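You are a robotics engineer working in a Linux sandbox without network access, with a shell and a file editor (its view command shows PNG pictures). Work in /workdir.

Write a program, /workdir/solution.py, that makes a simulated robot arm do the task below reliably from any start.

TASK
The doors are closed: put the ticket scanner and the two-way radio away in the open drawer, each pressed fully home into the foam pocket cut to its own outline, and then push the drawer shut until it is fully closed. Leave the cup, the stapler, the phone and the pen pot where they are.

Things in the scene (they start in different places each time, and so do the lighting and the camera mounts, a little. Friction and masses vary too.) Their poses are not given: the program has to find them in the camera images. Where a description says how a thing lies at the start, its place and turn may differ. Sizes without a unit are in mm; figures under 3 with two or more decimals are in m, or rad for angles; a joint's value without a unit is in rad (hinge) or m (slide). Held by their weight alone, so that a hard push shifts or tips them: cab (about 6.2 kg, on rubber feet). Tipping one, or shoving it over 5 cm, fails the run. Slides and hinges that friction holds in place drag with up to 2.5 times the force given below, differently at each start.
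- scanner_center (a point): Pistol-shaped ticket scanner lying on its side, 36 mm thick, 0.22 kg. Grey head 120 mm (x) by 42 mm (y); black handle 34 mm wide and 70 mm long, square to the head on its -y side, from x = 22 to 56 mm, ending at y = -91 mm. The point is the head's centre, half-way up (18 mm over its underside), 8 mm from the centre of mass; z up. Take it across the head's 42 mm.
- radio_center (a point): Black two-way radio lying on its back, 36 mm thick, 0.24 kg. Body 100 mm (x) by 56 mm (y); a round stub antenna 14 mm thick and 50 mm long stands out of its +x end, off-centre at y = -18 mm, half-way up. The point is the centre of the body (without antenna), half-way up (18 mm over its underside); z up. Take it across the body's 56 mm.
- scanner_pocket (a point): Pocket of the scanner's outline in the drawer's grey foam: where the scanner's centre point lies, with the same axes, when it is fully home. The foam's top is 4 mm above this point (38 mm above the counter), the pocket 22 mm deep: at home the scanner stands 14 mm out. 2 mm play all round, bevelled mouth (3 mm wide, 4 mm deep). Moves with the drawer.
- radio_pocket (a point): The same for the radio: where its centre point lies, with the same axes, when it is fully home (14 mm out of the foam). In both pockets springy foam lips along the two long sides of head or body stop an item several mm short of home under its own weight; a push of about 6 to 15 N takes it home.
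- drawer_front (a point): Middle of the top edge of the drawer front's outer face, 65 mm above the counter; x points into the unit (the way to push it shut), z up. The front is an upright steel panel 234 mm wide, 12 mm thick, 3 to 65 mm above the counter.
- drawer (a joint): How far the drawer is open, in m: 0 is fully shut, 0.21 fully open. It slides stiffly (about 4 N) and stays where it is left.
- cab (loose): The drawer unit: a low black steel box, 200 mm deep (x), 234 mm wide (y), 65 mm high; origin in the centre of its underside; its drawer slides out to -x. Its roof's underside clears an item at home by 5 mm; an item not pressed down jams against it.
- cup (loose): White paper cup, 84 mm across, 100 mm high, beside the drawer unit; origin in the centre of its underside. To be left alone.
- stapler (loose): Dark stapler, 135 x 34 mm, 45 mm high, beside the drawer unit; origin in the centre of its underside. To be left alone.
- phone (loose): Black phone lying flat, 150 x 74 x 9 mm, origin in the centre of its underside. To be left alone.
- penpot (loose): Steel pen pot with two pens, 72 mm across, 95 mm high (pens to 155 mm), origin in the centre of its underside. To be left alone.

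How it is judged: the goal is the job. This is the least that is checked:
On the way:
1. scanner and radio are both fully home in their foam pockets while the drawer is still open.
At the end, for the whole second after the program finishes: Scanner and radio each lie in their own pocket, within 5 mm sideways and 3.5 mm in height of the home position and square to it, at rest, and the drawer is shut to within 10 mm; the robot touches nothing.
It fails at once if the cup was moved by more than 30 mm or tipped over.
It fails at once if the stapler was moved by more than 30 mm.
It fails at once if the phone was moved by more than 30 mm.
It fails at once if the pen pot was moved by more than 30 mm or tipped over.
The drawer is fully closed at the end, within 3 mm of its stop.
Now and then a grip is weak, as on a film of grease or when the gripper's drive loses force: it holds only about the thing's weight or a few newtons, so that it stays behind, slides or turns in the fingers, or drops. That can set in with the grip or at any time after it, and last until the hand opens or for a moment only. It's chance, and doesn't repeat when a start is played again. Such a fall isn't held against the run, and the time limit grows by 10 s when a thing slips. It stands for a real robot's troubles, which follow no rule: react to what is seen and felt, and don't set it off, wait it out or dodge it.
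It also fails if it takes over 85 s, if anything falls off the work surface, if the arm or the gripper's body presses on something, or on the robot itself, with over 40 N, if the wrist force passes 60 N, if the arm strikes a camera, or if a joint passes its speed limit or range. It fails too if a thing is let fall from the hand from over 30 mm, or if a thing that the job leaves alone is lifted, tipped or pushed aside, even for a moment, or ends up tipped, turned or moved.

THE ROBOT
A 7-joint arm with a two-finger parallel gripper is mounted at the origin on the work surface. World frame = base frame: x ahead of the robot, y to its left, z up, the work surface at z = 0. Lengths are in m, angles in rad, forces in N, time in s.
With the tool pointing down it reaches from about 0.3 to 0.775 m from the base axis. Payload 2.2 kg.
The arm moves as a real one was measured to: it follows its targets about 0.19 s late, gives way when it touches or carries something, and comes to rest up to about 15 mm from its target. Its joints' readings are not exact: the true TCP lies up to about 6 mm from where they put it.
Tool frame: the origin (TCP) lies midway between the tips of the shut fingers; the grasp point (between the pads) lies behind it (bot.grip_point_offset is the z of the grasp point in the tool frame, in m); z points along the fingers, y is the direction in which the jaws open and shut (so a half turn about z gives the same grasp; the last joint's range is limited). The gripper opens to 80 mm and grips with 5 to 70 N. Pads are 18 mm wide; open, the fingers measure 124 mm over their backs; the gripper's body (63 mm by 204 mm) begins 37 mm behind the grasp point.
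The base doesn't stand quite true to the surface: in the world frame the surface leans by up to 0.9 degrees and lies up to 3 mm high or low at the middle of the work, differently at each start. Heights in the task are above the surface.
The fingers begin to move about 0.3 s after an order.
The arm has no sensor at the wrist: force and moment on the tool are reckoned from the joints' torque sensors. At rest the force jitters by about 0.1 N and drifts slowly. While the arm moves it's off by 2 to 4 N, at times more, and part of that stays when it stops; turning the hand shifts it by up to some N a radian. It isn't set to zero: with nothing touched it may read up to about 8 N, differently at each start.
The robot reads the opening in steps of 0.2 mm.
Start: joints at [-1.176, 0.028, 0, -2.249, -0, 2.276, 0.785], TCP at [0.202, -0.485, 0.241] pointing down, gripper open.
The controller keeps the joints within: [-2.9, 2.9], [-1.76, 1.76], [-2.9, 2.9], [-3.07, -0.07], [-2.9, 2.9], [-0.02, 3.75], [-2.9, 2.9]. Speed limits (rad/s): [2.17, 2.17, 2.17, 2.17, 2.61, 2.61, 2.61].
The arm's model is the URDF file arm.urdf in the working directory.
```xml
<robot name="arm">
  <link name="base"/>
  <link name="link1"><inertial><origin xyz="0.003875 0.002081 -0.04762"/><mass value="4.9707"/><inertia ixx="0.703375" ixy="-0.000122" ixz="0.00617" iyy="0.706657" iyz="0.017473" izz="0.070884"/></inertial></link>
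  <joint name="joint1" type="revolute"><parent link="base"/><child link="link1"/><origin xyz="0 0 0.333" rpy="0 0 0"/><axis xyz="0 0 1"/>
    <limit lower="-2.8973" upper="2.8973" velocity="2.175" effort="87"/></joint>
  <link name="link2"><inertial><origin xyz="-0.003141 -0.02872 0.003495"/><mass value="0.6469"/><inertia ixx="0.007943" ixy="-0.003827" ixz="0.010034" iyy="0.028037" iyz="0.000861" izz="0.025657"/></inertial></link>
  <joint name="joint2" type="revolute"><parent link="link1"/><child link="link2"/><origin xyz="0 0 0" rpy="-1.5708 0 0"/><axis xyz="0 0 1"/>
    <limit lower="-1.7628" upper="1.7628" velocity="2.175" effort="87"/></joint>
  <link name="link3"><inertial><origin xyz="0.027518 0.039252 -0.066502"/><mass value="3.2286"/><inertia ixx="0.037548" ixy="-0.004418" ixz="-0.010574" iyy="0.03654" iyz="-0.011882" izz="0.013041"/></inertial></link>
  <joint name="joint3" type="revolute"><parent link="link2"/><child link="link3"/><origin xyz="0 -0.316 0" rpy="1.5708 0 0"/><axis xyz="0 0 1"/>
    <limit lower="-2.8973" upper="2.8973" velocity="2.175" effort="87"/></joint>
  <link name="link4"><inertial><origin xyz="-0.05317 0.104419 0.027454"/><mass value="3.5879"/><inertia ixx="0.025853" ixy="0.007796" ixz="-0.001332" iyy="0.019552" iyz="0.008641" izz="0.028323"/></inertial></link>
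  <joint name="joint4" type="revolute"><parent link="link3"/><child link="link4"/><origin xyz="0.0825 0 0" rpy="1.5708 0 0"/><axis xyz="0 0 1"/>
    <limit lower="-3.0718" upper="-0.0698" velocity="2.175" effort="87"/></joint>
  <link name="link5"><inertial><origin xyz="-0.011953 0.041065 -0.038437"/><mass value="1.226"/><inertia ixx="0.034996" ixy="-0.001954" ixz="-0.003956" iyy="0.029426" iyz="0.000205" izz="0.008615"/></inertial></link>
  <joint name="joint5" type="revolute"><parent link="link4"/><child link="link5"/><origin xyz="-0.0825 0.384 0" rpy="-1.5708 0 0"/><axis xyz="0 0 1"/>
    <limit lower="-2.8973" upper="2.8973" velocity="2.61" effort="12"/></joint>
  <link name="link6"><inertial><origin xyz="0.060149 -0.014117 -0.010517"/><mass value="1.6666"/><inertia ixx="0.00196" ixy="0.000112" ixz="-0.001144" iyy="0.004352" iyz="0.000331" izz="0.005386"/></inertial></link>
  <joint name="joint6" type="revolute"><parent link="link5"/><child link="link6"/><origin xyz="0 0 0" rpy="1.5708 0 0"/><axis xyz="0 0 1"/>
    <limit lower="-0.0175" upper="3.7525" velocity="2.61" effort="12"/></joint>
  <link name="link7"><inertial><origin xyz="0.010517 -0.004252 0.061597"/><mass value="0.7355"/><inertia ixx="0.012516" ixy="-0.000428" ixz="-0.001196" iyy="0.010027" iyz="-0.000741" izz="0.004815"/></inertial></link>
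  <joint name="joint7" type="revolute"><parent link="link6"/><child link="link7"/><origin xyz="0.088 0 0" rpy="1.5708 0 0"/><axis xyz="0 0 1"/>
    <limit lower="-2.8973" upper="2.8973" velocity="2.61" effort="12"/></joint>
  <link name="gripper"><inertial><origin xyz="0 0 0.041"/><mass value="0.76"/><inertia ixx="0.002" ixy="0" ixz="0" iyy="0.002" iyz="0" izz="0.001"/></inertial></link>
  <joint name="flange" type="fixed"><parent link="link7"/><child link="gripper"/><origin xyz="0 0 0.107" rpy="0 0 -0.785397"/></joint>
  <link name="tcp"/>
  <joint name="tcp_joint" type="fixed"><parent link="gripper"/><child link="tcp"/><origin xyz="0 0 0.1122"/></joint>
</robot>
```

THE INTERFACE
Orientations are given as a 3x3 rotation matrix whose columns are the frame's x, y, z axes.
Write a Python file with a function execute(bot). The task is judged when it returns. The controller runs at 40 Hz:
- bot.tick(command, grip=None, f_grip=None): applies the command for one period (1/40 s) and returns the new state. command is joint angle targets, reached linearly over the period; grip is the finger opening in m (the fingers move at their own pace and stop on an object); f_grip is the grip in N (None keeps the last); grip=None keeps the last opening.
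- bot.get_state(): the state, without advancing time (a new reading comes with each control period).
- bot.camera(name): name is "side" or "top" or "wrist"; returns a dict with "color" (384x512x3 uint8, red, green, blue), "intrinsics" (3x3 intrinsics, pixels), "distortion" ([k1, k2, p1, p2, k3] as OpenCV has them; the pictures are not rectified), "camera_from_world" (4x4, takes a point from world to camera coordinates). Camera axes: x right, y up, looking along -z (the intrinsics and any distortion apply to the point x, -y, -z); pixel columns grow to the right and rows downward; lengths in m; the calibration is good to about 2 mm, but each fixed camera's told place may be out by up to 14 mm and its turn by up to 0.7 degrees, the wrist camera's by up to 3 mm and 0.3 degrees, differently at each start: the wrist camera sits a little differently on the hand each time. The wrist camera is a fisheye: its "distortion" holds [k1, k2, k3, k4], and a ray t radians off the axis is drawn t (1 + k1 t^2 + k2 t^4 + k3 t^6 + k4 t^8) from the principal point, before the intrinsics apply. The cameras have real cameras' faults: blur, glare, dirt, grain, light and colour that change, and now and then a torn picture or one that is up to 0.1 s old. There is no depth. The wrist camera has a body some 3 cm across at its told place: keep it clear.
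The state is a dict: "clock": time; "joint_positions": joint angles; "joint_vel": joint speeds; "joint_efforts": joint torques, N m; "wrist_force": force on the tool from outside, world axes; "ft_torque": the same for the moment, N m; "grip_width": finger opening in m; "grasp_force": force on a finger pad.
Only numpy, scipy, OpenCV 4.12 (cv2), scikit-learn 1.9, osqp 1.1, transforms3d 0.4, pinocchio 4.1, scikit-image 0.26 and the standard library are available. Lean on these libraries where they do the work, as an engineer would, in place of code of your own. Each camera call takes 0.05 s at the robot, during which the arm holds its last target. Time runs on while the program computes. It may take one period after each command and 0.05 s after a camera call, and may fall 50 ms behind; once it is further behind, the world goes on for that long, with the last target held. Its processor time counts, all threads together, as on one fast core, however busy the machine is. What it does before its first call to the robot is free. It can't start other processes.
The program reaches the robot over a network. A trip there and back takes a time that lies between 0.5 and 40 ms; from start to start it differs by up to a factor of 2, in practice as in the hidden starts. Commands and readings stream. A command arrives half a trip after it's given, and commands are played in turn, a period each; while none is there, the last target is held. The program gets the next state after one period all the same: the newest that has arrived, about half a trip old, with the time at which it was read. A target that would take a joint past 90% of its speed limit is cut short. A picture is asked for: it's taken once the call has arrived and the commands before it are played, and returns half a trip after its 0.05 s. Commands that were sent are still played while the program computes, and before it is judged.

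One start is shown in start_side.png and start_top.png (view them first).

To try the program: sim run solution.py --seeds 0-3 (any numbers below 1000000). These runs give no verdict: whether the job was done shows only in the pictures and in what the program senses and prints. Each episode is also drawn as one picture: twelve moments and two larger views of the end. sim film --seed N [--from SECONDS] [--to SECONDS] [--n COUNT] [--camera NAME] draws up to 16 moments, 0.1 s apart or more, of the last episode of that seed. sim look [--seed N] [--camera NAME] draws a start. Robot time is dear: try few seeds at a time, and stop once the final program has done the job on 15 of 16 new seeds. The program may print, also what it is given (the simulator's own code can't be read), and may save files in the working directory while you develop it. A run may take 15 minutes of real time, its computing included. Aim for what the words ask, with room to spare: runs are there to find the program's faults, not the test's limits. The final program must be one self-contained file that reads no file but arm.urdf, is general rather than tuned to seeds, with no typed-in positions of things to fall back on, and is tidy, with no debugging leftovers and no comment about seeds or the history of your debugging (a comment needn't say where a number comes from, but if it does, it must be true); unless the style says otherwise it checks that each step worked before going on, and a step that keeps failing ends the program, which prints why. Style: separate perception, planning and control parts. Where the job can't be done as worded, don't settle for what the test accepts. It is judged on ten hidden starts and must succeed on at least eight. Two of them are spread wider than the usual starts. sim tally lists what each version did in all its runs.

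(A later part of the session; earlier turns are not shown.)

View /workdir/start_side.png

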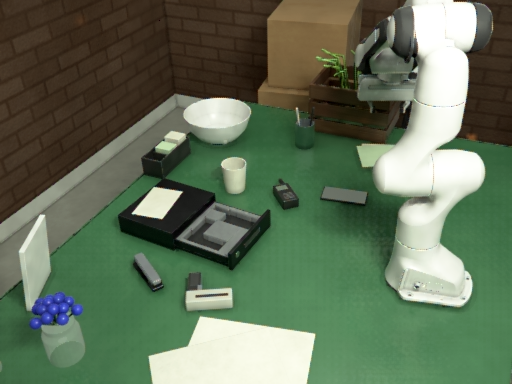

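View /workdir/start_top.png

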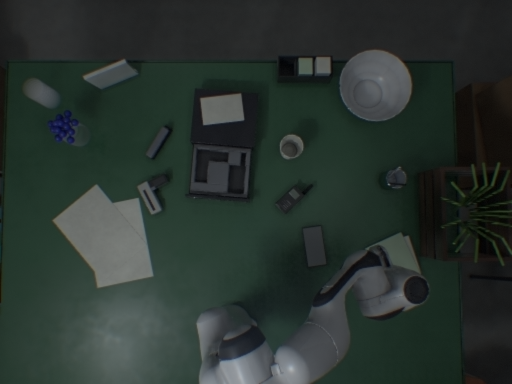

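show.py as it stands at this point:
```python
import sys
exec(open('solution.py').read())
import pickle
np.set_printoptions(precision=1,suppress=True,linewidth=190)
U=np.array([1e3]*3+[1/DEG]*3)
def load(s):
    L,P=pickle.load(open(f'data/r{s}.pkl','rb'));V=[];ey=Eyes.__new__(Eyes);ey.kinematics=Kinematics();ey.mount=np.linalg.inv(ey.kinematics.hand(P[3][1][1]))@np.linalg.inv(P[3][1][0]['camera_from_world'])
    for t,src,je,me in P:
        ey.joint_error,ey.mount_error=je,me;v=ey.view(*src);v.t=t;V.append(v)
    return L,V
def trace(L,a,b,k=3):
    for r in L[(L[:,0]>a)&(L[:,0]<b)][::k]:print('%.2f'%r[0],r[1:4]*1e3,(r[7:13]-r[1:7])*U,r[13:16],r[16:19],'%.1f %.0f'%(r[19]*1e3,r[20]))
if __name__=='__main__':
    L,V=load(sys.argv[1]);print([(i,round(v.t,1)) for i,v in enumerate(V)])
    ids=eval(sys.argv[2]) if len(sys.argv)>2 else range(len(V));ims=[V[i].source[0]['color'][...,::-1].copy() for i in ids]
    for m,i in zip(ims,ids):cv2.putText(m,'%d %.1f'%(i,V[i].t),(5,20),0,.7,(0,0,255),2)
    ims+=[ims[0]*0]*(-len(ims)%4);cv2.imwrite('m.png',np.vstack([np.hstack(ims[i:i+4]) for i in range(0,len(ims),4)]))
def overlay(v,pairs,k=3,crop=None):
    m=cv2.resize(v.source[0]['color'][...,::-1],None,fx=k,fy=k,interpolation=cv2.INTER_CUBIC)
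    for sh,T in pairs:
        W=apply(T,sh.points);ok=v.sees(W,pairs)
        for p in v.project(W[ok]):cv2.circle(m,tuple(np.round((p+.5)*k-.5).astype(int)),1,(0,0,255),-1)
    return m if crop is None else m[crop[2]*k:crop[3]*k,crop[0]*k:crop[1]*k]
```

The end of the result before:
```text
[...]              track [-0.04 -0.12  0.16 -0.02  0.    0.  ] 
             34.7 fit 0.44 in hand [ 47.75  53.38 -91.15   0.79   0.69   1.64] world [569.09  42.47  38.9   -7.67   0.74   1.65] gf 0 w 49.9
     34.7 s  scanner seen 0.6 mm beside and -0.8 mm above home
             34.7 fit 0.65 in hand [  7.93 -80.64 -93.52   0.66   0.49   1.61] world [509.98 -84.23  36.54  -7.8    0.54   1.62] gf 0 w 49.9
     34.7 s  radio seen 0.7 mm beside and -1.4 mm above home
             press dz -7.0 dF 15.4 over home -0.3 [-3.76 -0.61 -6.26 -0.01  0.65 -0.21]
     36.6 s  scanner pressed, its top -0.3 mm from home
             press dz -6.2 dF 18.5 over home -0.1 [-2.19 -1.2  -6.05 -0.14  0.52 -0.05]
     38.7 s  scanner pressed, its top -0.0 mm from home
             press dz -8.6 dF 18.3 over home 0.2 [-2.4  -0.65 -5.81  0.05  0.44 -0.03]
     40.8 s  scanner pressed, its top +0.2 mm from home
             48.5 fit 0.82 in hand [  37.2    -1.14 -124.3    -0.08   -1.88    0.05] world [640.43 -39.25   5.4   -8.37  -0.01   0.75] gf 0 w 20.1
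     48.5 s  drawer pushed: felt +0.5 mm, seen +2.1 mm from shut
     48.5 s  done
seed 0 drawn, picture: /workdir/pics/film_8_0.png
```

View /workdir/pics/film_8_0.png

```bash
cd /workdir; python3 -c "
from show import *
L,V=load(0);trace(L,9,10.2,2);print();trace(L,29,33.3,3);print(); trace(L,41,48.5,6)
v=V[-1];cv2.imwrite('m.png',overlay(v,[(FRONT,frame(*(np.array([640.43,-39.25,5.4,-8.37,-0.01,0.75])/U)))]))"
```

View /workdir/m.png

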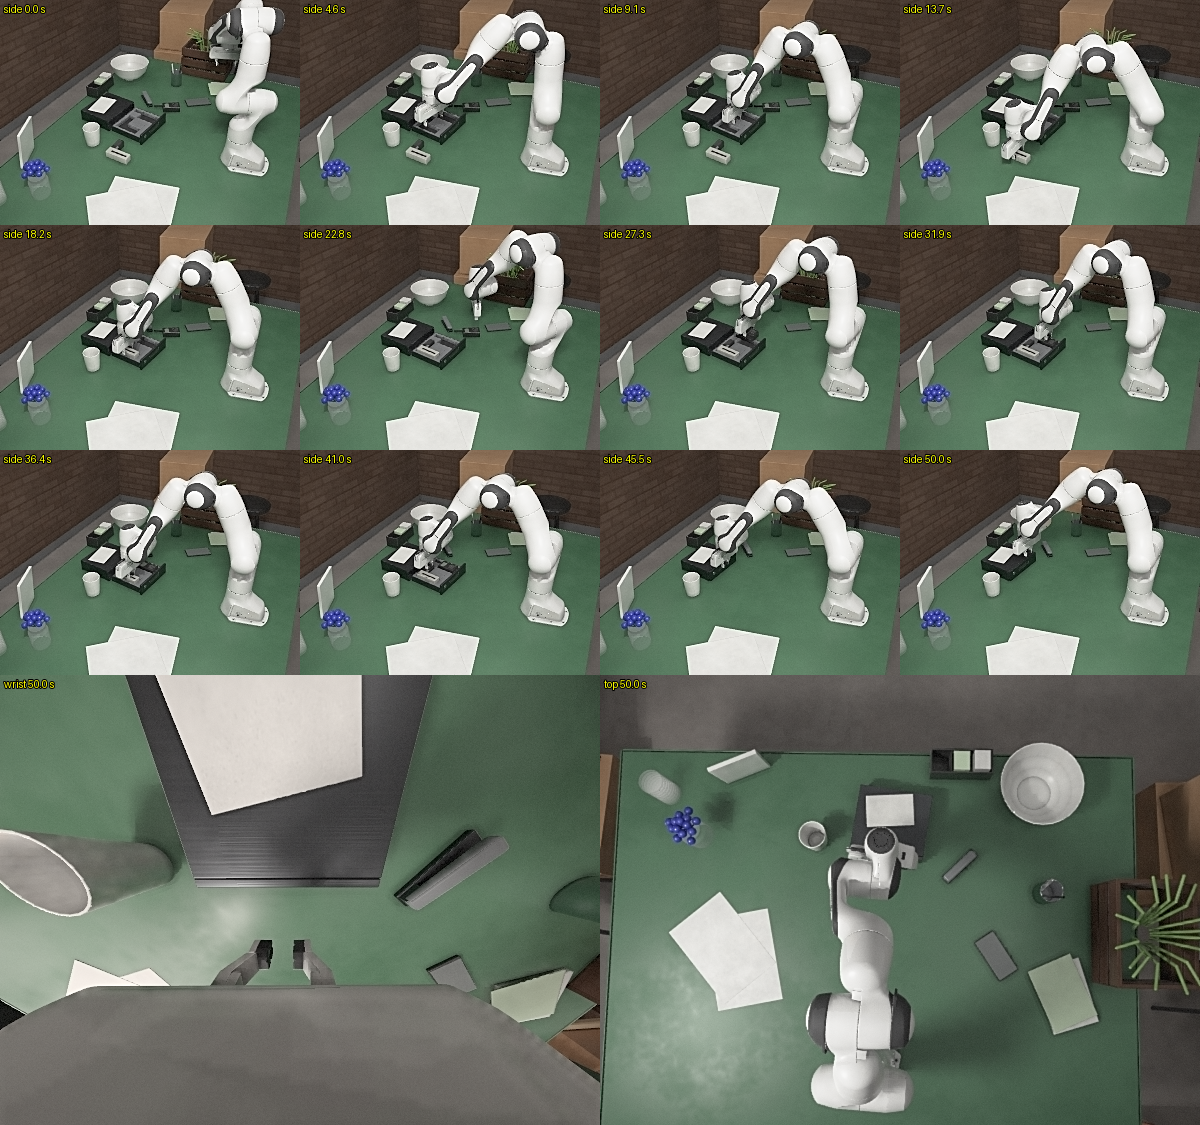

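```text
9.01 [552.6 -18.5  47.9] [ 0.1 -1.4 -0.2  0.2 -0.  -0.2] [-2.3  2.  -4.7] [ 0.   0.  -1.7] 30.1 0
9.06 [552.6 -18.5  47.9] [ 0.1 -1.4 -0.2  0.2 -0.  -0.2] [-2.7  1.9 -5.1] [ 0.   0.  -2.8] 30.1 0
9.11 [552.6 -18.5  47.9] [ 0.1 -1.3 -0.2  0.2 -0.  -0.2] [-2.7  1.7 -5. ] [ 0.   0.  -3.8] 30.1 0
9.16 [552.6 -18.5  47.9] [ 0.1 -1.2 -0.3  0.1 -0.  -0.2] [-2.5  1.9 -4.8] [ 0.   0.  -4.9] 30.1 0
9.21 [552.6 -18.5  47.9] [-0.1 -1.1 -0.6  0.1  0.  -0.2] [-2.5  1.6 -4.5] [ 0.  0. -6.] 30.1 0
9.26 [552.6 -18.5  47.9] [-0.4 -0.9 -1.2  0.1  0.1 -0.2] [-2.6  1.7 -4.1] [ 0.   0.  -7.1] 30.1 0
9.31 [552.6 -18.5  47.9] [-0.9 -0.8 -2.2  0.1  0.2 -0.2] [-2.2  1.5 -4. ] [ 0.   0.  -8.2] 30.1 0
9.36 [552.6 -18.5  47.9] [-1.6 -0.7 -3.6  0.   0.3 -0.2] [-1.4  2.3 -4.3] [ 0.   0.  -9.3] 30.1 0
9.41 [552.6 -18.5  47.9] [-2.2 -0.7 -5.1  0.   0.5 -0.2] [-5.   2.2  9.9] [  0.    0.  -10.5] 30.1 8
9.46 [552.6 -18.5  47.9] [-2.2 -0.7 -5.   0.   0.4 -0.2] [-4.9  2.1  4.3] [  0.    0.  -10.5] 30.1 5
9.51 [552.6 -18.5  47.9] [-2.2 -0.6 -5.   0.   0.4 -0.2] [-4.8  2.   3.6] [  0.    0.  -10.5] 30.1 4
9.56 [552.6 -18.5  47.9] [-2.2 -0.6 -5.   0.   0.4 -0.1] [-4.8  2.   3.7] [  0.    0.  -10.5] 30.1 4
9.61 [552.6 -18.5  47.9] [-2.2 -0.6 -5.  -0.   0.4 -0.1] [-4.7  1.8  3.6] [  0.    0.  -10.5] 30.1 4
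9.66 [552.6 -18.5  47.9] [-2.2 -0.6 -5.  -0.   0.4 -0.1] [-4.7  1.6  3.6] [  0.    0.  -10.5] 30.1 4
9.71 [552.6 -18.5  47.9] [-2.2 -0.6 -5.  -0.   0.4 -0.1] [-4.6  1.7  3.6] [ 0.   0.  -9.3] 30.1 4
9.76 [552.6 -18.5  47.9] [-2.2 -0.6 -5.  -0.   0.4 -0.1] [-4.6  1.4  3.7] [ 0.  0. -7.] 30.1 4
9.81 [552.6 -18.5  47.9] [-2.2 -0.6 -5.  -0.   0.4 -0.1] [-4.6  1.4  3.7] [ 0.   0.  -4.6] 30.1 4
9.86 [552.6 -18.5  47.9] [-2.1 -0.6 -4.9 -0.   0.4 -0.1] [-4.8  1.5  1.6] [ 0.   0.  -2.3] 30.1 3
9.91 [552.6 -18.5  47.9] [-2.1 -0.6 -4.8 -0.1  0.4 -0.1] [-4.6  1.3 -0.2] [0. 0. 0.] 30.1 2
9.96 [552.6 -18.5  48.2] [-2.  -0.6 -5.1 -0.1  0.4 -0.1] [-4.1  1.1 -2.4] [0. 0. 0.] 30.1 1
10.01 [552.6 -18.5  50.3] [-1.7 -0.6 -6.9 -0.1  0.3 -0.1] [-2.5  1.3 -5.4] [0. 0. 0.] 30.1 0
10.06 [552.6 -18.5  55.1] [ -1.   -0.4 -10.6  -0.    0.2  -0.1] [-2.8  2.1 -6.6] [0. 0. 0.] 30.1 0
10.11 [552.6 -18.5  62.8] [  0.6  -0.3 -15.   -0.   -0.1  -0. ] [-3.1  2.5 -6.6] [0. 0. 0.] 30.1 0
10.16 [552.6 -18.5  73.1] [  2.4  -0.1 -19.2  -0.   -0.4   0. ] [-1.7  2.6 -7.3] [0. 0. 0.] 30.1 0

29.02 [512.3 -82.8  59.9] [-0.1 -0.2  6.2 -0.1 -0.1 -0. ] [-1.7  2.5 -5.9] [0. 0. 0.] 55.6 60
29.09 [512.3 -82.8  55.1] [ 0.  -0.3  6.8 -0.1 -0.1  0. ] [-1.8  1.7 -6.3] [0. 0. 0.] 55.6 60
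29.17 [512.3 -82.8  50.7] [ 0.1 -0.3  6.1 -0.  -0.   0. ] [-2.2  1.2 -6.6] [0. 0. 0.] 55.6 60
29.24 [512.3 -82.8  47.4] [ 0.3 -0.1  4.6 -0.  -0.   0. ] [-1.8  3.7 -6.2] [0. 0. 0.] 55.6 60
29.32 [512.3 -82.8  45.7] [ 0.9  0.4  3.2  0.  -0.1  0. ] [-2.9  1.5 -3.3] [0. 0. 0.] 55.6 60
29.39 [512.3 -82.8  45.3] [ 1.1  0.3  3.   0.  -0.1  0. ] [-4.3  1.9 -3.9] [0. 0. 0.] 55.6 60
29.47 [512.3 -82.8  45.3] [ 1.1  0.3  3.  -0.  -0.1  0. ] [-4.1  1.9 -3. ] [0. 0. 0.] 55.6 60
29.54 [512.3 -82.8  45.3] [ 1.1  0.3  3.   0.  -0.1  0. ] [-4.2  2.  -3. ] [0. 0. 0.] 55.6 60
29.62 [512.3 -82.8  45.3] [ 1.1  0.3  3.  -0.  -0.1  0. ] [-4.3  1.9 -2.7] [ 0.   0.  -1.7] 55.6 60
29.69 [512.3 -82.8  45.3] [ 1.1  0.3  3.  -0.  -0.1  0. ] [-3.9  1.8 -2.7] [ 0.   0.  -3.3] 55.6 60
29.77 [512.3 -82.8  45.3] [ 1.   0.3  2.9 -0.  -0.1  0. ] [-3.1  1.7 -2.7] [ 0.   0.  -4.9] 55.6 60
29.84 [512.3 -82.8  45.3] [ 1.   0.3  2.8 -0.  -0.1  0. ] [-2.8  1.4 -1.8] [ 0.   0.  -6.6] 55.6 60
29.92 [512.3 -82.8  45.3] [ 0.8  0.3  2.4 -0.  -0.1  0. ] [-1.6  1.8 -2. ] [ 0.   0.  -8.2] 55.6 60
29.99 [512.3 -82.8  45.3] [ 0.5  0.3  1.4 -0.  -0.   0. ] [-1.3  1.9 -1.7] [ 0.   0.  -9.9] 55.6 60
30.07 [512.3 -82.8  45.3] [-0.   0.4 -0.2 -0.   0.   0. ] [-0.5  1.1 -1.4] [  0.    0.  -11.6] 55.6 60
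30.14 [512.3 -82.8  45.3] [-1.1  0.6 -2.4 -0.   0.2  0. ] [ 0.6  1.7 -3.7] [  0.    0.  -13.2] 55.6 60
30.22 [512.3 -82.8  43.1] [-1.4  0.6 -1.  -0.   0.3  0. ] [-3.2  2.5  2.9] [  0.    0.  -12.2] 55.6 62
30.29 [512.3 -82.8  43.1] [-1.4  0.6 -1.1 -0.   0.3  0. ] [-4.2  2.7  9.5] [ 0.   0.  -7.6] 55.6 63
30.37 [512.3 -82.8  43.1] [-1.4  0.6 -1.  -0.   0.3  0. ] [-5.2  2.8  8. ] [ 0.   0.  -3.1] 55.6 63
30.44 [512.3 -82.8  43.1] [-1.2  0.6 -0.8 -0.   0.2  0. ] [-6.5  3.1  4.9] [0. 0. 0.] 55.6 63
30.52 [512.3 -82.8  43.1] [-0.9  0.7 -0.6 -0.   0.2  0. ] [-1.9  3.3 -2.3] [0. 0. 0.] 57.3 1
30.59 [512.3 -82.8  43.1] [-0.2  0.5 -0.3 -0.  -0.   0. ] [-1.6  1.9 -4.6] [0. 0. 0.] 62.1 0
30.67 [512.3 -82.8  43.6] [-0.1  0.2 -0.8 -0.1 -0.  -0. ] [-1.7  1.8 -4.6] [0. 0. 0.] 63.7 0
30.74 [512.3 -82.8  49. ] [-0.1  0.1 -6.2 -0.1 -0.1 -0. ] [-1.8  2.  -5.2] [0. 0. 0.] 63.9 0
30.82 [512.3 -82.8  59.6] [  1.1  -0.1 -14.   -0.1  -0.3  -0. ] [-1.8  1.8 -6.4] [0. 0. 0.] 64.1 0
30.89 [512.3 -82.8  70.1] [  2.6  -0.2 -16.5  -0.1  -0.4   0. ] [-2.4  1.  -5.4] [0. 0. 0.] 64.1 0
30.97 [512.3 -82.8  75.3] [  3.5  -0.2 -11.6  -0.   -0.4   0. ] [-2.7  1.4 -5.3] [0. 0. 0.] 64.1 0
31.04 [512.3 -82.8  75.7] [ 3.7 -0.1 -4.7 -0.  -0.3  0.1] [-1.7  0.8 -4.7] [0. 0. 0.] 64.1 0
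31.12 [512.8 -83.2  74.9] [ 2.8  0.4 -1.5  0.1 -0.2  0.1] [-2.   0.9 -5.8] [0. 0. 0.] 64.1 0
31.19 [513.8 -84.   73.1] [ 1.1  1.2  0.5  0.3 -0.2  0.1] [-1.4  1.3 -5.7] [0. 0. 0.] 64.1 0
31.27 [514.5 -84.5  71.9] [ 0.   1.1  1.3  0.3 -0.1  0.1] [-1.2  1.3 -5.8] [0. 0. 0.] 64.1 0
31.34 [514.6 -84.6  71.8] [-0.5  0.3  1.   0.2 -0.1  0.1] [-1.7  1.2 -5.7] [0. 0. 0.] 63.7 0
31.42 [514.6 -84.6  71.8] [-0.5 -0.1  1.   0.2 -0.1  0.1] [-1.3  1.5 -5.7] [0. 0. 0.] 58.6 0
31.49 [514.6 -84.6  71.8] [-0.5 -0.1  0.9  0.2 -0.1  0.1] [-1.3  1.5 -5.2] [0. 0. 0.] 51.4 0
31.57 [514.6 -84.6  71.8] [-0.6 -0.1  0.7  0.1 -0.1  0.1] [-1.5  1.5 -5. ] [0. 0. 0.] 44.3 0
31.64 [514.6 -84.6  71.8] [-0.8 -0.   0.4  0.1 -0.   0.1] [-1.6  1.4 -5. ] [0. 0. 0.] 36.6 0
31.72 [514.6 -84.6  71.8] [-0.9 -0.   0.1  0.   0.   0.1] [-1.4  1.6 -5. ] [0. 0. 0.] 29.2 0
31.79 [514.6 -84.6  71.8] [-1.  -0.   0.   0.   0.   0.1] [-1.5  1.5 -4.9] [0. 0. 0.] 21.6 0
31.87 [514.6 -84.6  71.8] [-1.  -0.   0.1 -0.   0.   0.1] [-1.3  1.4 -4.9] [0. 0. 0.] 17.2 0
31.94 [514.6 -84.6  71.4] [-0.9 -0.   0.4 -0.   0.   0.1] [-1.3  1.6 -4.9] [0. 0. 0.] 16.4 0
32.02 [514.6 -84.6  68.3] [-0.9 -0.   3.5 -0.   0.   0.1] [-1.3  1.5 -4.1] [0. 0. 0.] 16.1 0
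32.09 [514.6 -84.6  63.9] [-1.1  0.   6.  -0.   0.1  0.1] [-1.5  1.3 -3.9] [0. 0. 0.] 15.9 0
32.17 [514.6 -84.6  61.8] [-1.1 -0.   3.9 -0.   0.2  0.1] [-2.1  0.9 -4. ] [0. 0. 0.] 15.9 0
32.24 [514.6 -84.6  61.8] [-0.9 -0.1  0.8 -0.1  0.2  0.1] [-2.3  1.3 -4.9] [0. 0. 0.] 15.9 0
32.32 [514.6 -84.6  61.8] [-0.8 -0.2  0.1 -0.1  0.1  0.1] [-2.2  1.5 -3.9] [0. 0. 0.] 15.9 0
32.39 [514.6 -84.6  61.8] [-0.7 -0.2  0.  -0.1  0.1  0.1] [-2.3  1.6 -3.7] [ 0.   0.  -1.1] 15.9 0
32.47 [514.6 -84.6  61.8] [-0.7 -0.2  0.  -0.1  0.1  0.1] [-2.3  1.4 -3.9] [ 0.   0.  -2.8] 15.9 0
32.54 [514.6 -84.6  61.8] [-0.8 -0.2 -0.1 -0.1  0.1  0.1] [-2.2  1.5 -3.7] [ 0.   0.  -4.4] 15.9 0
32.62 [514.6 -84.6  61.8] [-1.2 -0.1 -0.9 -0.1  0.2  0.1] [-2.1  0.8 -3.6] [ 0.  0. -6.] 15.9 0
32.69 [514.6 -84.6  61.8] [-2.   0.  -2.5 -0.1  0.4  0.1] [-2.3  1.1 -3.1] [ 0.   0.  -7.7] 15.9 0
32.77 [514.6 -84.6  61.8] [-2.9  0.2 -4.8 -0.1  0.6  0.1] [-2.   1.2 -2.8] [ 0.   0.  -9.3] 15.9 0
32.84 [514.6 -84.6  61.8] [-2.9  0.2 -5.6 -0.1  0.5  0.1] [-6.7  1.8  4.8] [ 0.   0.  -8.8] 15.9 4
32.92 [514.6 -84.6  61.8] [-2.9  0.2 -5.6 -0.1  0.5  0.1] [-7.   1.8  6.1] [ 0.   0.  -5.5] 15.9 5
32.99 [514.6 -84.6  61.8] [-2.9  0.2 -5.5 -0.1  0.5  0.1] [-6.7  1.8  4.3] [ 0.   0.  -2.2] 15.9 4
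33.07 [514.6 -84.6  61.8] [-2.8  0.1 -5.4 -0.1  0.5  0.1] [-6.3  1.9  1.2] [0. 0. 0.] 15.9 2
33.14 [514.6 -84.6  64.4] [-2.3  0.1 -7.6 -0.1  0.5  0.1] [-3.3  1.6 -4.1] [0. 0. 0.] 15.9 0
33.22 [514.6 -84.6  73. ] [ -0.3  -0.3 -13.4  -0.1   0.1   0.1] [-3.1  1.3 -5.8] [0. 0. 0.] 15.9 0
33.29 [514.6 -84.6  87.5] [  2.4  -0.7 -19.5  -0.1  -0.4   0.1] [-2.7  2.  -7. ] [0. 0. 0.] 15.9 0

41.02 [579.  -16.2  68.2] [17.1 -1.4 -4.9  0.1 -0.1  0. ] [-0.8  3.4 -5.3] [0. 0. 0.] 15.9 0
41.17 [536.2 -13.6  78.8] [33.9 -2.1 -6.2  0.1 -0.3  0. ] [ 1.8  2.3 -6.7] [0. 0. 0.] 19.2 0
41.33 [482.9 -10.5  91.9] [37.3 -1.4 -8.4  0.2 -0.1 -0.1] [-0.1  1.2 -5.9] [0. 0. 0.] 20.1 0
41.48 [438.7  -7.8 102.9] [27.3 -1.2 -6.7  0.4 -0.1 -0.2] [-2.7  2.8 -5.9] [0. 0. 0.] 20.1 0
41.62 [417.3  -6.6 108.2] [10.5 -1.6 -1.1  0.3 -0.2 -0.2] [-3.2  2.9 -5.9] [0. 0. 0.] 20.1 0
41.77 [414.8  -6.4 108.7] [-0.3 -1.   3.3  0.2 -0.3 -0.1] [-3.3  2.6 -5.6] [0. 0. 0.] 20.1 0
41.92 [414.8  -6.4  99.6] [-0.5 -0.1 10.5  0.1 -0.2 -0. ] [-2.   2.2 -4.3] [0. 0. 0.] 20.1 0
42.08 [414.8  -6.4  74.1] [-0.7 -0.3 20.  -0.1 -0.2 -0. ] [-2.3  2.2 -4.8] [0. 0. 0.] 20.1 0
42.23 [414.8  -6.4  52.6] [-0.4 -0.2 14.1 -0.3 -0.2 -0. ] [-1.9  1.8 -5.9] [0. 0. 0.] 20.1 0
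42.38 [414.8  -6.4  48.8] [-0.1  0.6  1.1 -0.2 -0.  -0. ] [-2.7  1.2 -5.7] [0. 0. 0.] 20.1 0
42.52 [415.3  -6.5  48.8] [-0.7  0.6 -0.5 -0.1  0.  -0. ] [-2.7  1.  -4.5] [ 0. -0. -0.] 20.1 0
42.67 [420.4  -7.2  48.8] [-3.7  1.3  0.2 -0.1 -0.1 -0. ] [-2.9  1.4 -5.6] [ 0. -0. -0.] 20.1 0
42.83 [431.1  -8.8  48.8] [-7.   2.3  1.3 -0.1 -0.3  0. ] [-3.1  2.5 -4.9] [ 0. -0. -0.] 20.1 0
42.98 [444.4 -10.7  48.8] [-10.8   2.7   0.9  -0.    0.1   0.1] [-9.2  3.   0.2] [ 0. -0. -0.] 20.1 3
43.12 [457.7 -12.7  48.8] [-16.8   3.6   1.1  -0.1   0.7   0.1] [-10.1   2.7  -0.8] [ 0.8 -0.1 -0. ] 20.1 3
43.27 [465.5 -13.8  48.8] [-14.    3.2   1.2  -0.3   0.7   0.1] [-8.9  3.5 -1.1] [ 2.9 -0.4 -0. ] 20.1 3
43.42 [471.6 -14.7  48.8] [-10.5   2.6   1.2  -0.3   0.4   0.1] [-10.5   4.4  -1.5] [ 5.2 -0.8 -0. ] 20.1 3
43.58 [482.9 -16.4  48.8] [-10.2   2.5   1.2  -0.1   0.1   0.1] [-11.3   4.5  -1.6] [ 6.2 -0.9 -0. ] 20.1 4
43.73 [496.3 -18.3  48.8] [-8.3  2.2  1.2 -0.1 -0.1  0.1] [-11.    4.7  -1.2] [ 5.9 -0.9 -0. ] 20.1 3
43.88 [509.7 -20.3  48.7] [-7.2  1.9  1.3 -0.1 -0.2  0.1] [-9.7  4.  -1.4] [ 4.9 -0.7 -0. ] 20.1 3
44.02 [523.  -22.2  48.7] [-7.9  2.   1.3 -0.  -0.1  0.1] [-9.2  2.9 -0.2] [ 3.8 -0.5 -0. ] 20.1 3
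44.17 [536.4 -24.2  48.7] [-9.6  2.2  1.4 -0.   0.1  0. ] [-9.5  3.7 -0.4] [ 3.  -0.4 -0. ] 20.1 3
44.33 [549.7 -26.1  48.7] [-11.1   2.3   1.5  -0.    0.2   0. ] [-10.5   4.1  -0.4] [ 2.8 -0.4 -0. ] 20.1 3
44.48 [563.1 -28.1  48.7] [-11.8   2.4   1.5   0.    0.3   0. ] [-10.3   4.3  -0.2] [ 2.9 -0.4 -0. ] 20.1 3
44.62 [576.5 -30.   48.7] [-11.7   2.3   1.6  -0.    0.3   0. ] [-10.6   3.5   1.5] [ 3.2 -0.5 -0. ] 20.1 3
44.77 [589.8 -32.   48.7] [-11.1   2.2   1.6  -0.    0.2   0. ] [-10.7   4.3   1.2] [ 3.3 -0.5 -0. ] 20.1 3
44.92 [603.2 -33.9  48.7] [-10.9   1.9   0.8  -0.    0.2   0. ] [-9.7  4.   0.4] [ 3.2 -0.5 -0. ] 20.1 3
45.08 [616.5 -35.9  48.7] [-11.    1.7  -0.2  -0.    0.3  -0. ] [-9.2  2.6  0.1] [ 3.2 -0.5 -0. ] 20.1 3
45.23 [627.4 -37.4  48.7] [-8.5  1.3 -0.3 -0.   0.3  0. ] [-8.1  1.9 -0.3] [ 3.1 -0.5 -0. ] 20.1 3
45.38 [631.6 -38.1  48.7] [-3.6  0.6 -0.3 -0.   0.2  0. ] [-9.   2.1 -0.3] [ 3.2 -0.5 -0. ] 20.1 3
45.52 [635.3 -38.6  48.7] [-3.2  0.6 -0.3 -0.   0.1  0. ] [-9.5  2.1 -0.4] [ 3.3 -0.5 -0. ] 20.1 3
45.67 [639.  -39.1  48.7] [-6.4  1.  -0.1 -0.   0.6 -0. ] [-13.7   2.3   1.1] [ 3.6 -0.5 -0. ] 20.1 5
45.83 [642.4 -39.6  48.7] [-9.8  1.5 -0.  -0.   1.  -0. ] [-16.9   2.9   2.7] [ 5.1 -0.7 -0. ] 20.1 7
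45.98 [643.5 -39.8  48.7] [-10.8   1.6   0.   -0.    1.2  -0. ] [-19.3   3.5   3.7] [ 7.6 -1.1 -0. ] 20.1 8
46.12 [643.5 -39.8  48.7] [-10.7   1.6   0.1  -0.    1.2  -0. ] [-22.2   3.6   4.6] [10.8 -1.6 -0. ] 20.1 10
46.27 [643.5 -39.8  48.7] [-10.6   1.6   0.1  -0.    1.2  -0. ] [-25.3   4.1   5.4] [14. -2. -0.] 20.1 11
46.42 [643.5 -39.8  48.7] [-10.5   1.5   0.2  -0.    1.2  -0. ] [-28.7   4.6   6.1] [16.8 -2.5 -0. ] 20.1 13
46.58 [643.5 -39.8  48.7] [-10.4   1.5   0.2  -0.    1.2  -0. ] [-30.2   4.7   7. ] [15.  -2.2 -0. ] 20.1 14
46.73 [643.5 -39.8  48.7] [-10.7   1.6   0.   -0.    1.3  -0.1] [-24.    4.3   7.3] [ 3.7 -0.5 -0. ] 20.1 11
46.88 [640.1 -39.3  48.8] [-7.8  1.1 -0.3 -0.   1.3 -0.1] [-15.7   3.3   7.5] [0. 0. 0.] 20.1 7
47.02 [619.3 -36.2  49.2] [11.  -1.9 -3.5  0.   0.3 -0. ] [-1.   1.6 -4.5] [0. 0. 0.] 20.1 0
47.17 [608.3 -34.6  54.5] [  7.9  -2.8 -20.1  -0.    0.1  -0.1] [-3.   2.5 -5. ] [0. 0. 0.] 20.1 0
47.33 [608.3 -34.6  82. ] [  4.4  -2.5 -39.9   0.    0.3  -0.1] [-3.6  2.6 -7.3] [0. 0. 0.] 20.1 0
47.48 [608.3 -34.6 118.6] [  5.   -1.8 -38.2   0.1   0.3  -0. ] [-3.1  0.6 -6.7] [0. 0. 0.] 20.1 0
47.62 [608.3 -34.6 138.2] [  3.4  -1.1 -19.3   0.2   0.5   0. ] [-2.2  1.6 -4.9] [0. 0. 0.] 20.1 0
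47.77 [608.3 -34.6 139.5] [ 1.  -1.  -8.9  0.2  0.6 -0. ] [-3.1  1.  -4.7] [0. 0. 0.] 20.1 0
47.92 [608.3 -34.6 139.5] [ -0.9  -0.8 -10.6   0.2   0.8  -0. ] [-1.9  1.3 -4.9] [0. 0. 0.] 20.1 0
48.08 [608.3 -34.6 139.5] [ -1.   -0.7 -10.6   0.2   0.8  -0. ] [-1.9  1.4 -4.6] [0. 0. 0.] 20.1 0
48.23 [608.3 -34.6 139.5] [ -0.9  -0.5 -10.1   0.1   0.8  -0. ] [-2.4  1.1 -4.9] [0. 0. 0.] 20.1 0
48.38 [608.3 -34.6 139.5] [-0.6 -0.3 -9.1  0.1  0.7 -0. ] [-2.5  1.2 -4.8] [0. 0. 0.] 20.1 0
```

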